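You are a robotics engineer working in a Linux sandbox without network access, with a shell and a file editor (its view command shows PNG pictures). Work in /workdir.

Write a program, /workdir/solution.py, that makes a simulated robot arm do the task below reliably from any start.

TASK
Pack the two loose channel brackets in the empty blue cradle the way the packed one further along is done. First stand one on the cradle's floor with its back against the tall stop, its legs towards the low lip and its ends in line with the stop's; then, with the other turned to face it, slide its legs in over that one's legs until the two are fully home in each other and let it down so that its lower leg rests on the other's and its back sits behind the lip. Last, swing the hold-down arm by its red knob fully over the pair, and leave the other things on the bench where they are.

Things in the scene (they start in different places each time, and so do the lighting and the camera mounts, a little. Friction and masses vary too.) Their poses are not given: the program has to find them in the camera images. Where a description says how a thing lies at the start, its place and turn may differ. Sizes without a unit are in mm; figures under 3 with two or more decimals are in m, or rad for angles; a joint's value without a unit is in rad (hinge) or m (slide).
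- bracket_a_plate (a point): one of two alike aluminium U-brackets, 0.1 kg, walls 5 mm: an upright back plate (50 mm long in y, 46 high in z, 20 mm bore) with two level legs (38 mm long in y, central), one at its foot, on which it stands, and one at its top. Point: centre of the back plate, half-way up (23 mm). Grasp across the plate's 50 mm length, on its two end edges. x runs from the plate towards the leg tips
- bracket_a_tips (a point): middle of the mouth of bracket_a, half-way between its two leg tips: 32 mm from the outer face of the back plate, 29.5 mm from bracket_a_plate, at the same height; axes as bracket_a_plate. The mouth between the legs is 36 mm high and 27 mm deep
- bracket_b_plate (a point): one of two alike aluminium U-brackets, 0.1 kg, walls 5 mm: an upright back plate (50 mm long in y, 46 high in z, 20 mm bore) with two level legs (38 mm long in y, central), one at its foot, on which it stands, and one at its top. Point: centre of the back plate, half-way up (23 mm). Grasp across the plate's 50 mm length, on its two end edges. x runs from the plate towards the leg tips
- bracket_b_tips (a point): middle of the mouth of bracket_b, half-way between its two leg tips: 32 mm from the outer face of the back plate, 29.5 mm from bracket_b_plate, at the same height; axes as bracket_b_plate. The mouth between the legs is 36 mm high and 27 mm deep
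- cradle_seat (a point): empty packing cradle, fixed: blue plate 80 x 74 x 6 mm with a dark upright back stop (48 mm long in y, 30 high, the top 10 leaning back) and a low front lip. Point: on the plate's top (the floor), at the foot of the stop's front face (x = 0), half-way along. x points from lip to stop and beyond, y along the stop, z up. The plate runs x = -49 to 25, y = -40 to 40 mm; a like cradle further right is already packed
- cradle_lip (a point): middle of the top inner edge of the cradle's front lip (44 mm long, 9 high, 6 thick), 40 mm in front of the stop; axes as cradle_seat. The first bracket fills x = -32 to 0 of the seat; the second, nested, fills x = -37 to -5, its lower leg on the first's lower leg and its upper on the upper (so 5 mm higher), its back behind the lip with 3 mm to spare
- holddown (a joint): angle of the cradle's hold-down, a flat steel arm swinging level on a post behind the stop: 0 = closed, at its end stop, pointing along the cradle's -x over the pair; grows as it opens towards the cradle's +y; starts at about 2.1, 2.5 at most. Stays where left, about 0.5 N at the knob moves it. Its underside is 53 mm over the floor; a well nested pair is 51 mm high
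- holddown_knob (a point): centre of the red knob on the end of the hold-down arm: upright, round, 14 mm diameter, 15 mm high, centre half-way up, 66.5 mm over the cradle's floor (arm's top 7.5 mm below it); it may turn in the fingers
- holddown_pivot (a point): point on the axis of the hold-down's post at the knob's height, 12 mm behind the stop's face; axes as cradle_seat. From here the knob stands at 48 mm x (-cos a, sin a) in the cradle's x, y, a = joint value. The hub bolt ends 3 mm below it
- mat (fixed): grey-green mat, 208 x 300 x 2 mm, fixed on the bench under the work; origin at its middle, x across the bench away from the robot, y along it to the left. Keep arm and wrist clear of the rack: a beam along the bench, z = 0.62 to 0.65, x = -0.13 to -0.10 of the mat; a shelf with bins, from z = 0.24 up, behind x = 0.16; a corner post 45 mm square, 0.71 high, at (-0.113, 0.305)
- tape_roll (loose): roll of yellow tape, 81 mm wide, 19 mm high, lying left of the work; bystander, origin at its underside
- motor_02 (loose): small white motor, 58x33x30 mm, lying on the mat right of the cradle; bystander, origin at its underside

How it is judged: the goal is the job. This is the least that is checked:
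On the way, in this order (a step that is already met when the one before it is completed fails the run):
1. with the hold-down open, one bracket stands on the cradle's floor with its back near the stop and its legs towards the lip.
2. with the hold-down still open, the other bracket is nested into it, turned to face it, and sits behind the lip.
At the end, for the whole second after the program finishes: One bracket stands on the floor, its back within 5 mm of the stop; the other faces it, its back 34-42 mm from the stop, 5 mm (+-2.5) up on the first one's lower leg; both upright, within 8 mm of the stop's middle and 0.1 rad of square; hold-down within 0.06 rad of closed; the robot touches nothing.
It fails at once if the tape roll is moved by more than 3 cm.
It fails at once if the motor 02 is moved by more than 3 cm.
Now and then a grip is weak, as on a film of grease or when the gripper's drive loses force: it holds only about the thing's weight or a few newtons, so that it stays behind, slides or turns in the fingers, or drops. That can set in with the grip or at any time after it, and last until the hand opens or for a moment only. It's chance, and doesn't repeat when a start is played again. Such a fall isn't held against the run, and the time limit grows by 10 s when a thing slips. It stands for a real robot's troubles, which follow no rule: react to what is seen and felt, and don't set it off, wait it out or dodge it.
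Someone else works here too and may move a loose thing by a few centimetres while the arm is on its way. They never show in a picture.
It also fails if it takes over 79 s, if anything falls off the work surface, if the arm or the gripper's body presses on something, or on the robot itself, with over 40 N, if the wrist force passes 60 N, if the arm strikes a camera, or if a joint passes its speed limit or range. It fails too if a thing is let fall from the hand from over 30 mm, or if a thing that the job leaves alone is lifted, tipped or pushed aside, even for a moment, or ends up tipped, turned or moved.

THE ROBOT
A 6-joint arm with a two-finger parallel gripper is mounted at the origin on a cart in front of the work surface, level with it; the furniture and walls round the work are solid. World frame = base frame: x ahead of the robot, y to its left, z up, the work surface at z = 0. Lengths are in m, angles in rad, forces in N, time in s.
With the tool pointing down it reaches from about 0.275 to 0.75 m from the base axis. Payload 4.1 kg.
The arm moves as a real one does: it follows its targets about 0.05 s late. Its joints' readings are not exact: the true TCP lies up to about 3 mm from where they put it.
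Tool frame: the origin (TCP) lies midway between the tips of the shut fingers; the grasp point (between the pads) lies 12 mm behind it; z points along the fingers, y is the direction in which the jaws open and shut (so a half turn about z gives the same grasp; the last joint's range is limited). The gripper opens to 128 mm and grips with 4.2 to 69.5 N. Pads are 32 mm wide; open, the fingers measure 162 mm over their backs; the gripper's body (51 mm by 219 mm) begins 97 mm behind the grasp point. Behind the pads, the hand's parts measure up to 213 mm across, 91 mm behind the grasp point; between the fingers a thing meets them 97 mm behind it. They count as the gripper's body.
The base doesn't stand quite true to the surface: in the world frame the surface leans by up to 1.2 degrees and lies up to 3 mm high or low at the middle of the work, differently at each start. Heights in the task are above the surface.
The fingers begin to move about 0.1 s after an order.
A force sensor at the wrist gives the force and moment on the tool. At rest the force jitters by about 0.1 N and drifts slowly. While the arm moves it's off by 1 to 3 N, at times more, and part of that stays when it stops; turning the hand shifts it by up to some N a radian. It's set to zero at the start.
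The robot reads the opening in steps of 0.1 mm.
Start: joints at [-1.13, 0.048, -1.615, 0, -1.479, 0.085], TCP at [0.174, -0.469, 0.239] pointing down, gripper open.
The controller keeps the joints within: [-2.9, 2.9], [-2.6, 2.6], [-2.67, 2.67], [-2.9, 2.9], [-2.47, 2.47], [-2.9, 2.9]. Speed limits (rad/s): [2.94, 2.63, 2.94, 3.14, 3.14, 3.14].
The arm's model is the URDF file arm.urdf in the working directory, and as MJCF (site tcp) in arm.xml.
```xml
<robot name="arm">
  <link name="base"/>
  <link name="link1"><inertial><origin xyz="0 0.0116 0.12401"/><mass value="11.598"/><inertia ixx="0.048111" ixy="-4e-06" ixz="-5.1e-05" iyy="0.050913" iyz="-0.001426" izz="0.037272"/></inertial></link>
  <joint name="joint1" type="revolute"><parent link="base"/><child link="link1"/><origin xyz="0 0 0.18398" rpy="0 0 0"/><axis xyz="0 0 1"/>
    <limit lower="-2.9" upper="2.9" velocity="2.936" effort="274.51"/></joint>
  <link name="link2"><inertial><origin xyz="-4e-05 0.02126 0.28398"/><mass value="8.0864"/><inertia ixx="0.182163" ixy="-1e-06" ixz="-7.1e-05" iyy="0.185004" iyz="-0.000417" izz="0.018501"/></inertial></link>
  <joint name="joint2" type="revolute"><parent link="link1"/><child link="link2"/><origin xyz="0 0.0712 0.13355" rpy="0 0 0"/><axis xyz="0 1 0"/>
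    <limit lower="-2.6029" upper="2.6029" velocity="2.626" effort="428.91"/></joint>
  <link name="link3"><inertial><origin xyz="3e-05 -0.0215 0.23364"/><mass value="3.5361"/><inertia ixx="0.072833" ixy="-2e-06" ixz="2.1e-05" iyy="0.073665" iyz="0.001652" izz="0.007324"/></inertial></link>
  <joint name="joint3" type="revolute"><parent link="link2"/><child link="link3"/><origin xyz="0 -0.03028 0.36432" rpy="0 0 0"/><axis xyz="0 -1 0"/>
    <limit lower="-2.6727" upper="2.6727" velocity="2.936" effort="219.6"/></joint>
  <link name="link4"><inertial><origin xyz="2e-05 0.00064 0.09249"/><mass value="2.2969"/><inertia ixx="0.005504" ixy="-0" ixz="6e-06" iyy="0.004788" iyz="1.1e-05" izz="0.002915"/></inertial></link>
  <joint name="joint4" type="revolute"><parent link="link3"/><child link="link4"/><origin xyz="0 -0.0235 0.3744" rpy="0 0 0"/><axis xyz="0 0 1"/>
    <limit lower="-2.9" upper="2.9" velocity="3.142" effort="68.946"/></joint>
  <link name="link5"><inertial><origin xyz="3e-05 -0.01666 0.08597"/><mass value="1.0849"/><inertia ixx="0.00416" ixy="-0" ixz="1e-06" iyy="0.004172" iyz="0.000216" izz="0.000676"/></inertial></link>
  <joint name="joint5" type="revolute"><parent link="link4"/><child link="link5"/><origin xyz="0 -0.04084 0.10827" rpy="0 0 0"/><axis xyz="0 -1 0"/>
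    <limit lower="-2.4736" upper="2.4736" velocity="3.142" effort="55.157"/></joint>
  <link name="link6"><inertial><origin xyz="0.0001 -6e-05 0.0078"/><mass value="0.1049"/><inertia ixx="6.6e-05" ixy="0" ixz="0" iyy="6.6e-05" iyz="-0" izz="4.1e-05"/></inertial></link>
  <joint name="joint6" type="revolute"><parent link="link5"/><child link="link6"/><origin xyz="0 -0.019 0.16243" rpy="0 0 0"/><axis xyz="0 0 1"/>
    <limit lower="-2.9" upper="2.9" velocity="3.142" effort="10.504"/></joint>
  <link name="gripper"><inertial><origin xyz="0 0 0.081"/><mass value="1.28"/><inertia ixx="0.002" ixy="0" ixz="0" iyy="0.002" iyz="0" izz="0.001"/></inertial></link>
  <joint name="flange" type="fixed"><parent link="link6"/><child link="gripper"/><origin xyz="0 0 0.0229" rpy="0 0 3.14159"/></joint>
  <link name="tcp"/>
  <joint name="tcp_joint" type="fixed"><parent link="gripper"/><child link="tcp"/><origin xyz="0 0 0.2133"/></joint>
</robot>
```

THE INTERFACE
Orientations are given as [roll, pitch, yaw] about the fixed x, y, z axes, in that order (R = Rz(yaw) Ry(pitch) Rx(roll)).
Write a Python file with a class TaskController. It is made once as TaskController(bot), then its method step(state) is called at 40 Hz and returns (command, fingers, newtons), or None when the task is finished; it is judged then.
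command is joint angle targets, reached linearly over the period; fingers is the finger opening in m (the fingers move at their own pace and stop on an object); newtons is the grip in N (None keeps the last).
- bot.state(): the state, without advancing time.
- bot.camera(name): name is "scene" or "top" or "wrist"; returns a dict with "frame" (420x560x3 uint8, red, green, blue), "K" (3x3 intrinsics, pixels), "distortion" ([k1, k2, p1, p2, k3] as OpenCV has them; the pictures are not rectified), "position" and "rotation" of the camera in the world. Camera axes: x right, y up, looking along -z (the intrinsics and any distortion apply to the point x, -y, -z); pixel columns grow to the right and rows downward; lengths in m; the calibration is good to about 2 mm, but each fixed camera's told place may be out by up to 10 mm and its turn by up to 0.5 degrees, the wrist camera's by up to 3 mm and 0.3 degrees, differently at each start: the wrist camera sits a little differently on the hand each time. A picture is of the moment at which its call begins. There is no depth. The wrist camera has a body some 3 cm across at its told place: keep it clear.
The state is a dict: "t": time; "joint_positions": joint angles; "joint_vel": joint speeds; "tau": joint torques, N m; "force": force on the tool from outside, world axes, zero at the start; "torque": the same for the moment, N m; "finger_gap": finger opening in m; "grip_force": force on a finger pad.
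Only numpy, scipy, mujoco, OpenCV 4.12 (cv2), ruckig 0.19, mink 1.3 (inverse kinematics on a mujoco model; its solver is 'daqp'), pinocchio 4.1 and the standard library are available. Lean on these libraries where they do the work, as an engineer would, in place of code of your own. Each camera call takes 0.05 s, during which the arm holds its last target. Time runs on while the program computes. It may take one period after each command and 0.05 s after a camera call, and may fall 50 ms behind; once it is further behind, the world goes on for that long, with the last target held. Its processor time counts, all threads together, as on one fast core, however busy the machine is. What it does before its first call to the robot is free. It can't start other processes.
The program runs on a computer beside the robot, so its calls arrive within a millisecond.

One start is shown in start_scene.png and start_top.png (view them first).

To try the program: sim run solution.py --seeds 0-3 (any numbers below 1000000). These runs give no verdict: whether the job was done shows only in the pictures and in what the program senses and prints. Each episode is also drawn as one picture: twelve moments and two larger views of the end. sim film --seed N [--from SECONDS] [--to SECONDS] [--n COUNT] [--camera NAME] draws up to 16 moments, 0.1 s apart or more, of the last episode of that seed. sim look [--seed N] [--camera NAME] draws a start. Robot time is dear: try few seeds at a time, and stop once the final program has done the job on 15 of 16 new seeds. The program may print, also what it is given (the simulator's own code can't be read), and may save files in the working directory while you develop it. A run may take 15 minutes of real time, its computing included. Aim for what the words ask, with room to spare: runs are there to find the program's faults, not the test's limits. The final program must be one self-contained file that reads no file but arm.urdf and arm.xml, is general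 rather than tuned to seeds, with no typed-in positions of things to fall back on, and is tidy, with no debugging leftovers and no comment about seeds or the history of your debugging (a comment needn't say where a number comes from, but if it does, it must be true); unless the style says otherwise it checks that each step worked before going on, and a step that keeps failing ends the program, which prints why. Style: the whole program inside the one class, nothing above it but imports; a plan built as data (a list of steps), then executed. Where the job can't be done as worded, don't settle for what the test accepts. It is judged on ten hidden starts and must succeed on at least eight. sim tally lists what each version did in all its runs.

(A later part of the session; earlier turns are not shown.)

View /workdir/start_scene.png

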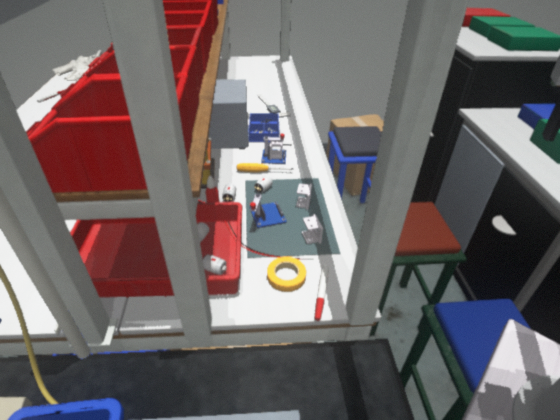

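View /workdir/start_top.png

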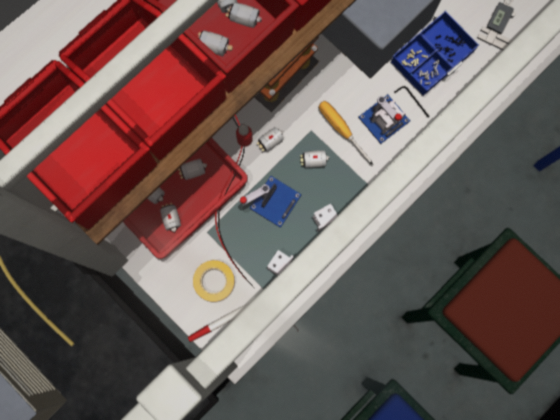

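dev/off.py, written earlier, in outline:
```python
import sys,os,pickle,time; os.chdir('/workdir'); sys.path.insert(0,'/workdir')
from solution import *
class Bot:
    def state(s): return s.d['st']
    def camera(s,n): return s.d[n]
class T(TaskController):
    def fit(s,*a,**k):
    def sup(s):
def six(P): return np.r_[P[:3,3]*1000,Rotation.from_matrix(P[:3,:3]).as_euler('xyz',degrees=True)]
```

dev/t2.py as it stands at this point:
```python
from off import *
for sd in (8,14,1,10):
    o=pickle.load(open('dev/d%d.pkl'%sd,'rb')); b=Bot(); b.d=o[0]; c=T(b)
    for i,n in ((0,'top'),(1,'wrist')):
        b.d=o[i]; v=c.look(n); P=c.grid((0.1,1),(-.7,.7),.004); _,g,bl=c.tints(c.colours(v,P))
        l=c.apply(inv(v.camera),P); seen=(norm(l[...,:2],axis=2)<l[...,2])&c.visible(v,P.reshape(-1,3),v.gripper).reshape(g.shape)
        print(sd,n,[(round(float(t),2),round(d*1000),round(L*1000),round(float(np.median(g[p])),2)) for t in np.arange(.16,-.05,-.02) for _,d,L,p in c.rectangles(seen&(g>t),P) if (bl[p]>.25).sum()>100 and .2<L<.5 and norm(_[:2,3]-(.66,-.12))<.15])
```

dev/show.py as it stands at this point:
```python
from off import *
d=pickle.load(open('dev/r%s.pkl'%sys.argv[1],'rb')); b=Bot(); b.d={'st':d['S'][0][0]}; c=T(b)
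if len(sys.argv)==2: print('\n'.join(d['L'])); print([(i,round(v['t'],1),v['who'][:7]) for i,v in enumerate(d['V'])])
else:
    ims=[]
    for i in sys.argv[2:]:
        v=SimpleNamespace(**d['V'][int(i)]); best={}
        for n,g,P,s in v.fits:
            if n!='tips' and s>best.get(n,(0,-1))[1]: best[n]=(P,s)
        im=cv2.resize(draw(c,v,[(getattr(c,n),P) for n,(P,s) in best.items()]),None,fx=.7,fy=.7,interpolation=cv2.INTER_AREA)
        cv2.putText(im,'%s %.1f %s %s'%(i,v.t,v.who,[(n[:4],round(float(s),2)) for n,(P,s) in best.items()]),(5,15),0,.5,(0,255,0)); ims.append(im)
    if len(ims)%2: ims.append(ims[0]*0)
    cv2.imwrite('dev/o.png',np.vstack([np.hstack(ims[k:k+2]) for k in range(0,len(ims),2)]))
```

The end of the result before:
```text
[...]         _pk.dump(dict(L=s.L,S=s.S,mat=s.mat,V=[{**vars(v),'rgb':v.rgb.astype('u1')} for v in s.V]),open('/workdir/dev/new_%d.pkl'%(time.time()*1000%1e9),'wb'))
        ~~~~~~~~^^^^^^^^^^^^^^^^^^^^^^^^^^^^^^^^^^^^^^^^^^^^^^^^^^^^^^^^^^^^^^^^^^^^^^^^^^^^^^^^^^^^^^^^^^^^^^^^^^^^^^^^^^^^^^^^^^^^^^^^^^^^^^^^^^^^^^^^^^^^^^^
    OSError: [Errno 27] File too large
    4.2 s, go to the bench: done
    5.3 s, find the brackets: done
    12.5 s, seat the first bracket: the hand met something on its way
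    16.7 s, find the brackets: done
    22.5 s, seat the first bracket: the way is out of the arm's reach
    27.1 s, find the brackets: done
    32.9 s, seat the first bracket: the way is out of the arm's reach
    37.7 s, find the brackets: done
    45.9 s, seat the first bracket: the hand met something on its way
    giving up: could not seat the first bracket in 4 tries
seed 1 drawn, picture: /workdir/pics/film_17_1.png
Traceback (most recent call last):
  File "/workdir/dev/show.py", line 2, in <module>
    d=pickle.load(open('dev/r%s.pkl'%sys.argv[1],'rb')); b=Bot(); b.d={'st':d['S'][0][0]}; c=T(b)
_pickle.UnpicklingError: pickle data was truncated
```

```bash
cd /workdir; ls -la dev/r1.pkl; sed -i "s/'rgb':v.rgb.astype('u1')/'smooth':None,'rgb':cv2.imencode('.png',v.rgb.astype('u1'))[1]/" dev/wrap.txt
cat >> dev/off.py <<'E'
def load(sd):
    d=pickle.load(open('dev/r%s.pkl'%sd,'rb')); b=Bot(); b.d={'st':d['S'][0][0]}; return d,T(b)
def getv(d,i,c=None):
    v=SimpleNamespace(**d['V'][int(i)]); v.rgb=cv2.imdecode(v.rgb,1).astype('f4'); v.smooth=cv2.GaussianBlur(v.rgb,(0,0),.8)
    if c: vars(c).update(v.known); c.brackets=list(c.brackets)
    return v
E
sed -i "s/v=SimpleNamespace(\*\*d\['V'\]\[int(i)\])/v=getv(d,i)/" dev/show.py; sim film --seed 1 --from 6 --to 13.5 --n 12 --camera wrist
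```

```text
-rw-r--r-- 1 agent agent 67108864 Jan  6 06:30 dev/r1.pkl
picture: /workdir/pics/part_2_1.png
```

View /workdir/pics/part_2_1.png

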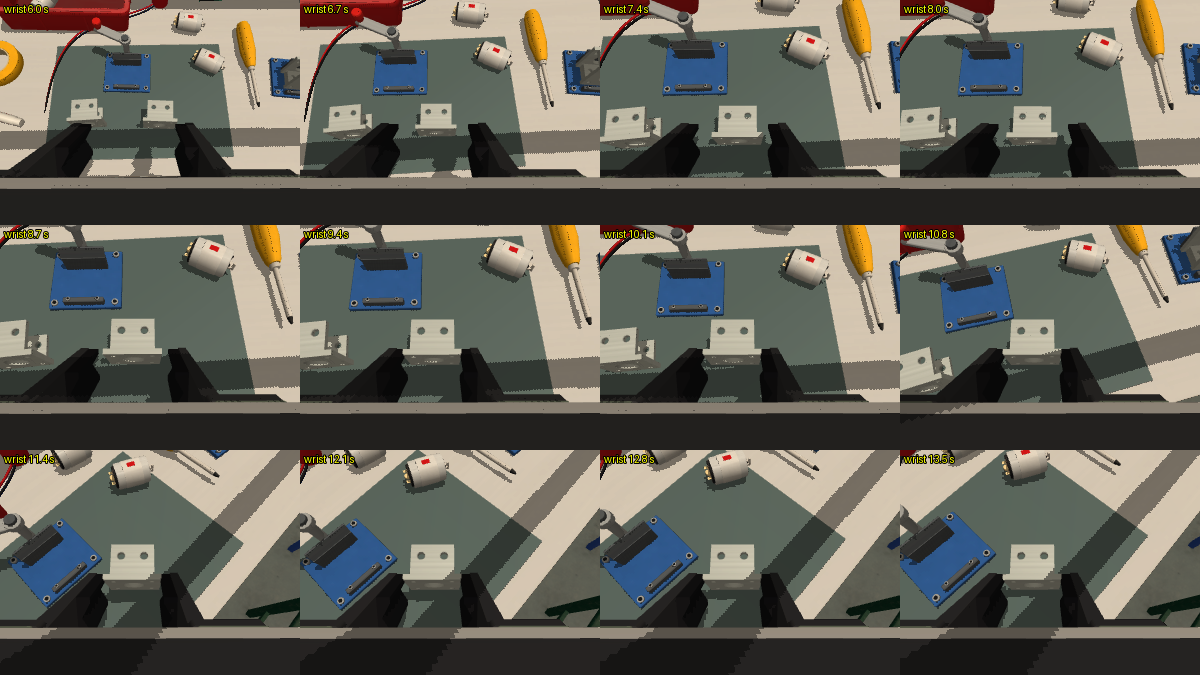

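```bash
cd /workdir; cat > dev/t2.py <<'E'
from off import *
u=pickle._Unpickler(open('dev/r1.pkl','rb'))
try: u.load()
except Exception as e: pass
st=[x for x in u.metastack if len(x)>3 and isinstance(x[0],str) and x[0]=='L'][0]
L,S,mat=st[1],st[3],st[5]; print('\n'.join(L[:24])); pickle.dump((S,mat),open('dev/S.pkl','wb'))
b=Bot();b.d={'st':S[0][0]};c=T(b);c.mat=mat
for s,q,o in S[::2]:
    if 8.5<s['t']<13.8: print('%.2f'%s['t'],c.hand(q)[:3,3]*1000,(c.hand(s['joint_positions'])-c.hand(q))[:3,3]*1000,(s['joint_positions']-q)*1000,mat[:3,:3].T@s['force'],s['finger_gap'],round(s['grip_force']))
E
python dev/t2.py
```

```text
5.28 survey [[-39.9, -33.0, 0.5, 0.0, 0.0, -3.4], [-35.9, 78.8, 0.2, 0.0, 0.0, 2.5]] 2.02 post [ 0.374  0.03  -0.   ] [26.0, 5.9, -1.4, -0.3, -0.8, -0.4]
6.70 reloc [-0.1, 0.0, 0.6, 0.0, 0.1, 0.1] 0.96
7.70 reloc [-0.1, 0.1, 0.6, 0.0, -0.0, -0.2] 0.96
8.82 reloc [-0.1, 0.1, 0.2, 0.0, -0.0, 0.3] 0.97
9.28 shut 0.04917 40.0 [ 0.5  1.1 -0. ]
10.10 grip [-0.1, -0.0, 0.1, 0.1, 0.1, -0.0] 0.99
11.78 grip [0.1, -0.0, -0.1, 0.0, -0.0, 0.1] 0.96
13.40 touch [ 0  0 -1] went 7.4 peak 13.6 [ 0.5 -0.4  3.5]
16.73 survey [[-35.9, 78.8, 0.3, 0.0, 0.0, 2.5], [-39.6, -30.9, 0.3, 0.0, 0.1, -47.7]] 2.02 post [ 0.374  0.03  -0.   ] [26.0, 5.9, -1.4, -0.3, -0.8, -0.4]
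18.54 reloc [-0.4, 0.6, 0.6, -0.0, -0.0, -0.2] 0.78
19.44 reloc [-0.0, 0.1, 0.4, 0.0, -0.1, 0.1] 0.86
20.54 reloc [0.0, -0.1, 0.6, 0.0, 0.0, -0.0] 0.85
20.99 shut 0.031736999999999994 40.0 [0.2 0.9 0.3]
21.82 grip [0.1, 6.8, -1.8, 8.5, 0.4, 0.4] 0.83
24.12 touch [ 0  0 -1] went 17.1 peak 8.3 [-1.5 -0.4  5. ]
27.07 survey [[-35.8, 78.8, 0.3, 0.0, 0.0, 2.6], [-37.8, -29.1, 0.3, 0.0, 0.1, -47.2]] 2.02 post [ 0.374  0.03  -0.   ] [26.0, 5.9, -1.4, -0.3, -0.8, -0.4]
28.88 reloc [-0.4, 0.6, 0.5, -0.0, -0.0, 0.1] 0.77
29.78 reloc [-0.0, 0.1, 0.4, 0.0, -0.1, -0.0] 0.87
30.91 reloc [0.1, -0.1, 0.6, 0.0, 0.0, -0.0] 0.85
31.36 shut 0.031736999999999994 40.0 [0.2 1.2 0.6]
32.18 grip [0.1, 12.2, -2.9, 14.8, 0.2, 0.2] 0.89
34.76 touch [ 0  0 -1] went 20.8 peak 7.6 [-1.8 -0.6  4.2]
37.73 survey [[-35.8, 78.7, 0.3, 0.0, 0.0, 2.6], [-35.1, -26.6, 0.3, 0.0, 0.1, -46.3]] 2.02 post [ 0.374  0.03  -0.   ] [26.0, 5.9, -1.4, -0.3, -0.8, -0.4]
39.58 reloc [-0.5, 0.5, 0.5, -0.0, -0.0, -0.1] 0.79
8.55 [-60.6 -31.8  26.5] [-0.5  0.6 -1.3] [-0.7  1.7 -0.5 -0.1  0.1  0.2] [ 0.7  1.5 -0. ] 0.06407 0
8.60 [-60.6 -31.8  26.5] [-0.5  0.7 -1.5] [-0.7  2.  -0.6 -0.1 -0.   0. ] [0.7 1.4 0.2] 0.06407 0
8.65 [-60.6 -31.8  26.5] [-0.4  0.6 -1.2] [-0.6  1.6 -0.6 -0.1  0.  -0. ] [0.5 1.3 0.3] 0.06407 0
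8.70 [-60.6 -31.8  26.5] [-0.3  0.5 -0.8] [-0.5  1.  -0.6 -0.  -0.  -0. ] [0.5 1.1 0.2] 0.06407 0
8.75 [-60.6 -31.8  26.5] [-0.3  0.4 -0.5] [-0.3  0.3 -0.6 -0.1  0.  -0.1] [0.8 0.9 0.4] 0.06407 0
8.80 [-60.6 -31.8  26.5] [-0.2  0.2 -0.1] [-0.2 -0.2 -0.5 -0.1 -0.  -0.1] [0.7 1.1 0.3] 0.06407 0
8.90 [-60.6 -31.8  26.5] [-0.1 -0.   0.2] [-0.  -0.5 -0.2 -0.1 -0.  -0.1] [0.5 1.2 0.5] 0.06407 0
8.95 [-60.6 -31.8  26.5] [-0.1 -0.   0.2] [-0.1 -0.5 -0.2 -0.1 -0.  -0.1] [0.6 1.2 0.4] 0.06407 0
9.00 [-60.6 -31.8  26.5] [-0.1 -0.   0.2] [-0.1 -0.5 -0.2 -0.1  0.  -0. ] [0.5 1.1 0.5] 0.06243099999999999 0
9.05 [-60.6 -31.8  26.5] [-0.  -0.1  0.3] [-0.  -0.5 -0.1 -0.   0.   0. ] [0.6 1.1 0.4] 0.055428 0
9.10 [-60.6 -31.8  26.5] [-0.  -0.1  0.3] [ 0.  -0.5 -0.1 -0.1 -0.  -0.1] [0.5 1.1 0.1] 0.04917 40
9.15 [-60.6 -31.8  26.5] [ 0.  -0.1  0.3] [ 0.  -0.5 -0.1 -0.1  0.  -0. ] [0.6 1.1 0. ] 0.04917 40
9.20 [-60.6 -31.8  26.5] [ 0.  -0.1  0.3] [ 0.  -0.5 -0.1 -0.   0.  -0.1] [ 0.5  1.1 -0. ] 0.04917 40
9.25 [-60.6 -31.8  26.5] [-0.  -0.1  0.2] [-0.  -0.5 -0.1 -0.1 -0.  -0.1] [0.6 1.1 0. ] 0.04917 40
9.30 [-60.6 -31.8  26.6] [-0.  -0.1  0.2] [-0.  -0.3 -0.1  0.1 -0.1 -0.1] [0.5 1.1 0.1] 0.04917 40
9.35 [-60.6 -31.8  27.2] [-0.  -0.1 -0.5] [-0.   0.6 -0.4  0.5 -1.2 -1.1] [ 0.5  1.1 -0.1] 0.04917 40
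9.40 [-60.6 -31.8  29. ] [-0.  -0.2 -2.2] [ 0.   3.1 -1.2  2.  -4.  -3.5] [ 0.5  1.4 -1. ] 0.04917 40
9.45 [-60.6 -31.8  32. ] [ 0.1 -0.1 -4.5] [ 0.1  6.5 -2.2  4.1 -7.2 -5.5] [ 0.7  1.1 -1.1] 0.04917 40
9.50 [-60.6 -31.8  35.5] [ 0.2  0.6 -6.3] [ 0.2  9.1 -3.1  5.1 -8.5 -6.6] [ 0.6  1.1 -1.7] 0.04917 40
9.55 [-60.6 -31.8  39. ] [ 0.2  1.  -6.9] [ 0.3  9.7 -3.4  4.7 -8.4 -6.8] [ 1.4  1.5 -0.9] 0.04917 40
9.60 [-60.6 -31.8  42. ] [ 0.2  0.8 -5.7] [ 0.4  7.9 -2.9  3.8 -7.2 -6. ] [ 0.9  2.1 -0.5] 0.04917 40
9.65 [-60.6 -31.8  43.8] [ 0.3 -0.1 -2.9] [ 0.4  4.2 -1.5  2.8 -4.9 -4.2] [ 0.4  0.5 -0.3] 0.04917 40
9.70 [-60.6 -31.8  44.5] [ 0.4 -1.2  0.6] [ 0.4 -0.5  0.2  1.6 -2.3 -2.1] [0.9 0.6 0.8] 0.04917 40
9.75 [-60.6 -31.8  44.6] [ 0.5 -2.1  3.2] [ 0.4 -4.   1.3  0.8 -0.7 -0.7] [0.6 1.  1.2] 0.04917 40
9.80 [-60.6 -31.8  44.6] [ 0.5 -2.5  4.1] [ 0.4 -5.1  1.8  0.6 -0.3 -0.3] [0.2 0.9 0.6] 0.04917 40
9.85 [-60.6 -31.8  44.6] [ 0.4 -2.2  3.6] [ 0.4 -4.5  1.6  0.3 -0.3 -0.1] [0.3 0.8 0.2] 0.04917 40
9.90 [-60.6 -31.8  44.6] [ 0.4 -1.5  2.4] [ 0.5 -3.   1.3  0.2 -0.2 -0.1] [ 0.3  1.1 -0.5] 0.04917 40
9.95 [-60.6 -31.8  44.6] [ 0.3 -0.7  1.1] [ 0.4 -1.3  0.8  0.1 -0.1 -0. ] [ 0.5  1.  -0.9] 0.04917 40
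10.00 [-60.6 -31.8  44.6] [ 0.2 -0.1  0. ] [ 0.4  0.2  0.3 -0.  -0.1 -0.1] [ 1.   0.9 -0.9] 0.04917 40
10.05 [-60.6 -31.8  44.6] [ 0.2  0.4 -0.7] [ 0.4  1.1 -0.   0.  -0.  -0. ] [ 1.2  0.7 -0.2] 0.04917 40
10.10 [-60.6 -31.8  44.5] [ 0.2  0.6 -0.9] [ 0.4  1.4 -0.1 -0.1  0.   0.1] [ 0.9  0.8 -0.6] 0.04917 40
10.20 [-60.7 -31.7  44.5] [ 0.3  0.5 -0.8] [ 0.9  2.   1.6 -1.8  1.2  2.4] [ 0.8  0.6 -0.1] 0.04917 40
10.25 [-60.7 -31.7  44.4] [ 0.2  0.6 -0.8] [ 1.4  2.9  3.9 -4.4  3.   5.3] [0.8 0.5 0. ] 0.04917 40
10.30 [-60.7 -31.7  44.3] [ 0.1  0.7 -0.9] [ 1.1  2.7  3.  -3.4  2.5  2.7] [ 0.8  0.3 -0.2] 0.04917 40
10.35 [-60.7 -31.7  44.3] [ 0.   0.9 -1.2] [ 0.4  2.4  1.  -1.4  1.4  0.7] [ 0.6  0.4 -0.1] 0.04917 40
10.40 [-60.7 -31.6  44.3] [-0.2  1.2 -1.4] [-0.2  3.3  1.8 -1.6  3.4 -2. ] [ 0.7  1.  -0.6] 0.04917 40
10.45 [-60.6 -31.4  44.3] [-0.4  0.9 -1.3] [-1.   6.9  7.2 -3.3  8.4 -7.8] [0.9 1.2 0.3] 0.04917 40
10.50 [-60.4 -31.1  44.3] [-0.7 -0.6 -1. ] [ -2.5  12.8  16.3  -5.2  15.  -14.2] [ 1.2  0.4 -0.5] 0.04917 40
10.55 [-60.2 -30.5  44.3] [-1.1 -2.4 -0.9] [ -4.3  19.7  26.2  -7.   21.9 -21.6] [-0.  -0.1 -0.9] 0.04917 40
10.60 [-60.  -29.9  44.3] [-1.3 -3.5 -1. ] [ -6.1  26.1  34.6  -8.5  28.8 -29.4] [ 1.4 -0.5 -0.7] 0.04917 40
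10.65 [-59.6 -29.   44.3] [-1.6 -3.7 -1.3] [ -8.2  31.4  41.1 -10.   36.2 -38.1] [ 0.6  0.1 -1. ] 0.04917 40
10.70 [-59.2 -28.1  44.3] [-1.8 -3.5 -1.6] [-10.7  35.8  46.1 -10.7  43.7 -47.7] [0.1 0.5 0.1] 0.04917 40
10.75 [-58.7 -26.9  44.3] [-2.1 -3.3 -1.8] [-13.9  39.5  50.1 -10.7  51.1 -58.4] [ 0.7  0.9 -1.4] 0.04917 40
10.80 [-58.1 -25.7  44.3] [-2.4 -3.2 -1.7] [-17.5  42.1  52.8  -9.2  57.8 -70.1] [ 0.7  2.2 -1. ] 0.04917 40
10.85 [-57.6 -24.3  44.3] [-2.7 -3.1 -1.7] [-21.2  42.6  52.5  -5.6  62.1 -81.3] [0.6 2.2 0.5] 0.04917 40
10.90 [-57.  -22.9  44.3] [-2.9 -2.7 -1.5] [-24.2  40.3  48.5   0.3  63.4 -91. ] [0.8 1.  0.5] 0.04917 40
10.95 [-56.4 -21.6  44.3] [-2.9 -1.9 -1.3] [ -26.6   35.8   41.9    8.2   62.6 -100.1] [1.4 1.2 0.8] 0.04917 40
11.00 [-55.8 -20.2  44.3] [-2.6 -1.  -0.7] [ -27.7   29.9   33.8   18.6   59.6 -107.4] [-0.4  0.1  0.1] 0.04917 40
11.05 [-55.3 -19.   44.3] [-2.4 -0.2 -0.3] [ -27.1   22.8   24.8   27.5   53.5 -110.5] [-0.5  1.7  0.9] 0.04917 40
11.10 [-54.9 -18.   44.3] [-2.   0.7  0.2] [ -24.6   15.5   16.    33.9   45.4 -108.1] [ 0.1  1.4 -0.1] 0.04917 40
11.15 [-54.5 -17.1  44.3] [-1.4  1.4  0.7] [ -21.1    8.9    8.7   37.7   37.  -101.8] [ 1.1  0.7 -0.9] 0.04917 40
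11.20 [-54.2 -16.3  44.3] [-0.7  1.7  1.2] [-17.2   3.9   3.6  38.3  29.2 -92. ] [0.7 1.7 0.2] 0.04917 40
11.25 [-53.9 -15.7  44.3] [-0.2  1.7  1.6] [-13.3   0.6   0.4  35.6  22.  -78.9] [1.5 0.8 0. ] 0.04917 40
11.30 [-53.7 -15.3  44.4] [0.3 1.4 1.8] [ -9.5  -1.5  -1.1  29.8  15.6 -62.4] [ 1.1  1.6 -0.3] 0.04917 40
11.35 [-53.6 -15.   44.4] [0.6 1.3 1.8] [ -5.7  -2.9  -2.1  21.9  10.  -43.8] [ 1.8  1.2 -0.4] 0.04917 40
11.40 [-53.6 -14.9  44.3] [0.9 1.2 1.6] [ -2.1  -3.9  -2.7  12.7   5.2 -24.4] [ 1.   0.4 -1. ] 0.04917 40
11.45 [-53.6 -14.9  44.3] [1.  1.2 1.5] [ 0.5 -4.3 -2.8  5.4  1.9 -9.6] [ 0.7  0.5 -0.6] 0.04917 40
11.50 [-53.6 -14.9  44.3] [0.9 1.1 1.2] [ 1.3 -4.2 -2.8  2.   0.5 -2.4] [ 0.8  0.6 -0.6] 0.04917 40
11.55 [-53.6 -14.9  44.3] [0.7 1.1 0.8] [ 1.1 -3.4 -2.6  1.4  0.2 -0.6] [ 0.5  0.5 -0.1] 0.04917 40
11.60 [-53.6 -14.9  44.3] [0.3 0.9 0.4] [ 0.6 -2.4 -2.2  1.3  0.2 -0.1] [ 0.5  1.  -0.6] 0.04917 40
11.65 [-53.6 -14.9  44.3] [ 0.1  0.6 -0. ] [ 0.1 -1.2 -1.5  1.1  0.2 -0.1] [ 0.4  0.4 -0.5] 0.04917 40
11.70 [-53.6 -14.9  44.3] [-0.1  0.4 -0.3] [-0.2 -0.3 -1.   0.8  0.1 -0. ] [ 0.3  0.6 -0.9] 0.04917 40
11.75 [-53.6 -14.9  44.3] [-0.2  0.3 -0.4] [-0.4  0.2 -0.7  0.7  0.1 -0.1] [ 0.7  0.5 -0.6] 0.04917 40
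11.85 [-53.6 -14.9  44.2] [-0.3  0.2 -0.3] [-0.5  0.3 -0.2  0.3  0.3  0.2] [ 0.4  0.6 -0.4] 0.04917 40
11.90 [-53.6 -14.9  43.6] [-0.3  0.1  0.4] [-0.6 -0.9  0.3 -1.2  1.7  1.6] [ 0.6  0.8 -0.4] 0.04917 40
11.95 [-53.6 -14.9  41.8] [-0.4 -0.2  2.1] [-0.9 -3.7  1.5 -4.7  4.6  5. ] [ 0.7  0.5 -0.2] 0.04917 40
12.00 [-53.6 -14.8  39.5] [-0.4 -1.1  4.3] [-1.3 -6.8  3.1 -8.   7.   7. ] [ 0.6 -0.  -0.3] 0.04917 40
12.05 [-53.6 -14.8  37. ] [-0.4 -2.   5.8] [-1.7 -8.5  4.  -8.6  7.5  7.9] [ 1.  -0.2  0.3] 0.04917 40
12.10 [-53.6 -14.8  34.5] [-0.5 -2.3  6. ] [-2.1 -8.5  4.2 -8.3  7.4  8.1] [ 1.9  0.  -0.8] 0.04917 40
12.15 [-53.6 -14.8  32. ] [-0.6 -1.7  5. ] [-2.  -7.5  3.6 -8.3  7.4  8.2] [ 0.9  0.5 -0.6] 0.04917 40
12.20 [-53.6 -14.8  29.9] [-0.7 -0.7  3.3] [-1.8 -5.5  2.5 -7.6  6.8  7.5] [1.  1.2 0.3] 0.04917 40
12.25 [-53.6 -14.8  28.7] [-0.7  0.3  0.9] [-1.4 -2.2  1.  -5.   4.5  5. ] [ 0.9  1.1 -0.6] 0.04917 40
12.30 [-53.6 -14.8  28.7] [-0.8  1.1 -2. ] [-0.8  2.2 -0.7 -1.   0.7  1.4] [-6.6 12.3 31.4] 0.04917 40
12.35 [-53.6 -14.8  29.9] [-0.4  0.1 -3.3] [-0.1  6.1 -1.   5.4 -5.2 -2.8] [ 0.   3.1 19.5] 0.04917 40
12.40 [-53.6 -14.8  32. ] [-0.3  0.3 -5.1] [ 0.4  9.5 -1.8  8.7 -8.4 -7. ] [ 0.4 -0.3 -0.3] 0.04917 40
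12.45 [-53.6 -14.8  34.5] [-0.3  1.4 -6.9] [ 0.9 11.6 -3.1  9.5 -9.2 -8.3] [ 0.8  0.8 -0.8] 0.04917 40
12.50 [-53.6 -14.8  34.5] [-0.2  2.4 -5.3] [ 0.9  7.3 -2.5  3.5 -3.3 -2.9] [ 0.3  2.  -0.3] 0.04917 40
12.55 [-53.6 -14.8  34.5] [ 0.1  1.6 -2.3] [ 0.8  2.5 -1.5  0.5 -0.5 -1. ] [1.2 0.7 0.7] 0.04917 40
12.60 [-53.6 -14.8  34.5] [0.5 0.2 0.4] [ 0.8 -0.9 -0.5  0.5 -0.4 -0.5] [1.1 0.9 0.6] 0.04917 40
12.65 [-53.6 -14.8  34.5] [ 0.7 -0.6  1.7] [ 0.8 -2.4  0.1  0.5 -0.4 -0.3] [1.  0.6 0.6] 0.04917 40
12.70 [-53.6 -14.8  34.4] [ 0.6 -0.7  1.8] [ 0.6 -2.6  0.2  0.2 -0.2  0. ] [0.7 1.  0.2] 0.04917 40
12.75 [-53.6 -14.8  33.9] [ 0.5 -0.6  2. ] [ 0.5 -3.   0.7 -1.2  1.   1.5] [0.2 0.9 0.1] 0.04917 40
12.80 [-53.6 -14.8  33.1] [ 0.4 -0.4  2.2] [ 0.3 -3.4  1.2 -3.   2.6  3.3] [ 0.6  0.8 -0.3] 0.04917 40
12.85 [-53.6 -14.8  32.4] [ 0.3 -0.4  2.1] [ 0.1 -3.2  1.5 -3.9  3.2  3.2] [ 1.   0.7 -0.3] 0.04917 40
12.90 [-53.6 -14.8  31.6] [ 0.2 -0.4  1.8] [ 0.  -2.6  1.6 -3.6  2.9  3.2] [ 1.6  0.1 -0.3] 0.04917 40
12.95 [-53.6 -14.8  30.9] [ 0.1 -0.3  1.4] [-0.1 -1.9  1.5 -3.3  2.7  3.2] [1.1 0.6 0.2] 0.04917 40
13.00 [-53.6 -14.8  30.1] [-0.   0.   0.9] [-0.2 -1.5  1.1 -3.2  2.7  3.1] [0.2 0.2 0.1] 0.04917 40
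13.05 [-53.6 -14.8  29.4] [-0.1  0.2  0.6] [-0.3 -1.2  0.9 -3.1  2.6  3.1] [ 0.7  1.  -0.1] 0.04917 40
13.10 [-53.6 -14.8  28.6] [-0.2  0.3  0.4] [-0.4 -1.1  0.7 -3.1  2.6  3.1] [ 0.9  1.1 -0.4] 0.04917 40
13.15 [-53.6 -14.8  27.9] [-0.3  0.2  0.5] [-0.6 -1.2  0.6 -3.   2.5  3. ] [ 0.8  1.  -0.1] 0.04917 40
13.20 [-53.6 -14.8  27.2] [-0.3  0.   0.7] [-0.6 -1.5  0.6 -2.9  2.4  3. ] [0.5 0.8 0. ] 0.04917 40
13.25 [-53.6 -14.8  26.4] [-0.4 -0.1  0.9] [-0.8 -1.7  0.7 -2.9  2.4  3. ] [ 1.4  0.7 -0.1] 0.04917 40
13.30 [-53.6 -14.8  27.2] [-0.4 -0.4 -0.3] [-0.7  0.8 -0.1  1.3 -1.  -1.1] [1.2 3.3 7.7] 0.04917 40
13.35 [-53.6 -14.8  27.2] [-0.3 -0.8 -0.4] [-0.6  1.5 -0.   3.  -2.3 -2. ] [ 0.3  3.1 12.3] 0.04917 40
13.40 [-53.6 -14.8  27.2] [-0.3 -0.7 -0.3] [-0.6  1.3  0.   2.7 -1.9 -1. ] [0.8 0.8 2.3] 0.04917 40
13.45 [-53.6 -14.8  27.2] [-0.3 -0.6 -0.3] [-0.6  1.1 -0.   1.9 -1.6 -0.8] [0.7 0.3 1.2] 0.04917 40
13.50 [-53.6 -14.8  27.2] [-0.4 -0.6 -0.2] [-0.7  0.9  0.   1.4 -1.4 -0.6] [0.9 0.5 1.2] 0.04917 40
13.55 [-53.6 -14.8  27.2] [-0.4 -0.4 -0.3] [-0.6  0.8 -0.   1.1 -1.  -0.6] [1.  0.8 0.5] 0.053789 0
13.60 [-53.6 -14.8  27.2] [-0.4 -0.3 -0.4] [-0.6  0.8 -0.   0.8 -0.7 -0.4] [0.7 0.6 0.4] 0.059749 0
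13.65 [-53.6 -14.8  27.2] [-0.3 -0.2 -0.3] [-0.5  0.7 -0.   0.6 -0.6 -0.4] [1.  0.5 0.4] 0.061984 0
13.70 [-53.6 -14.8  27.2] [-0.2 -0.2 -0.3] [-0.4  0.6  0.   0.6 -0.5 -0.3] [0.8 0.6 0.2] 0.062729 0
13.75 [-53.6 -14.8  27.2] [-0.2 -0.1 -0.2] [-0.3  0.5  0.   0.5 -0.4 -0.3] [1.  0.5 0.5] 0.063027 0
```

```bash
cd /workdir; cat > dev/t3.py <<'E'
from off import *
from scipy.signal import savgol_filter as sg
np.set_printoptions(precision=5)
S,mat=pickle.load(open('dev/S.pkl','rb'));b=Bot();b.d={'st':S[0][0]};c=T(b)
t=np.array([s[0]['t'] for s in S]);q=np.array([s[0]['joint_positions'] for s in S]);v=np.array([s[0]['joint_vel'] for s in S]);r=np.array([s[1] for s in S]);F=np.array([norm(s[0]['force']) for s in S])
tt=np.arange(.2,t[-1]-.2,.0125);I=lambda T,X,x:np.stack([np.interp(x,T,X[:,j]) for j in range(6)],1)
tr=np.c_[t,t+.0249].ravel(); rr=np.stack([np.vstack([r[:1],r[:-1]]),r],1).reshape(-1,6)
G=lambda X,o=0:ndimage.gaussian_filter1d(X,3,axis=0,order=o)/.0125**o
Q=G(I(t,q,tt));V=G(I(t,v,tt));A=G(I(t,v,tt),1); ok=ndimage.maximum_filter1d(np.interp(tt,t,F),30)<5
m=mujoco.MjModel.from_xml_path('arm.xml');d=mujoco.MjData(m);MA=A*0;Md=A*0
for i in range(len(tt)):
    d.qpos[:]=Q[i];mujoco.mj_forward(m,d);mujoco.mj_mulM(m,d,MA[i],A[i].copy())
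    for j in range(6): o=np.zeros(6);mujoco.mj_mulM(m,d,o,np.eye(6)[j]);Md[i,j]=o[j]
print(Md.mean(0))
for j in range(6):
  for nm,X0 in (('M',MA),('a',A)):
    res=[]
    for tau in np.arange(0,.08,.002):
        e=G(I(tr,rr,tt-tau))-Q; de=np.gradient(e,.0125,axis=0)
        X=np.c_[X0[:,j],de[:,j],np.tanh(V[:,j]/.005),np.ones(len(tt))][ok];w=np.linalg.lstsq(X,e[ok,j],rcond=None)[0];res.append((np.std(X@w-e[ok,j]),tau,np.std(e[ok,j]),*w))
    print(j,nm,np.array(min(res))*[1e3,1,1e3,1e3,1,1e3,1e3])
E
python dev/t3.py; sim film --seed 1 --from 30.8 --to 32.9 --n 8 --camera wrist
```

View /workdir/pics/part_3_1.png

```text
[14.32472 35.57406 12.3711   0.72398  0.52109  0.06424]
0 M [ 0.46119  0.046    1.10612  0.20211 -0.06789  0.21521 -0.00088]
0 a [ 0.48634  0.046    1.10612  2.69884 -0.06439  0.22373 -0.01437]
1 M [ 2.21444  0.044    4.80003  0.14595 -0.05954 -0.29259 -0.0047 ]
1 a [ 2.23824  0.044    4.80003  4.96249 -0.05973 -0.29968 -0.01204]
2 M [ 1.38742  0.044    3.18047  0.2629  -0.05289 -0.19298  0.13541]
2 a [ 1.39887  0.044    3.18047  2.87817 -0.05139 -0.17841  0.15476]
3 M [ 0.45914  0.046    0.62362 -0.0401  -0.00227  0.59351  0.01868]
3 a [ 0.45863  0.046    0.62362 -0.04501 -0.00177  0.59419  0.01831]
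4 M [ 0.38435  0.046    0.42004 -0.32437 -0.00913  0.17671  0.01684]
4 a [ 0.37051  0.046    0.42004 -0.17889 -0.01224  0.17669  0.01692]
5 M [ 0.20802  0.046    0.5262  -7.75431 -0.03925 -0.01808 -0.05245]
5 a [ 0.20799  0.046    0.5262  -0.49614 -0.03921 -0.01802 -0.05241]
picture: /workdir/pics/part_3_1.png
```

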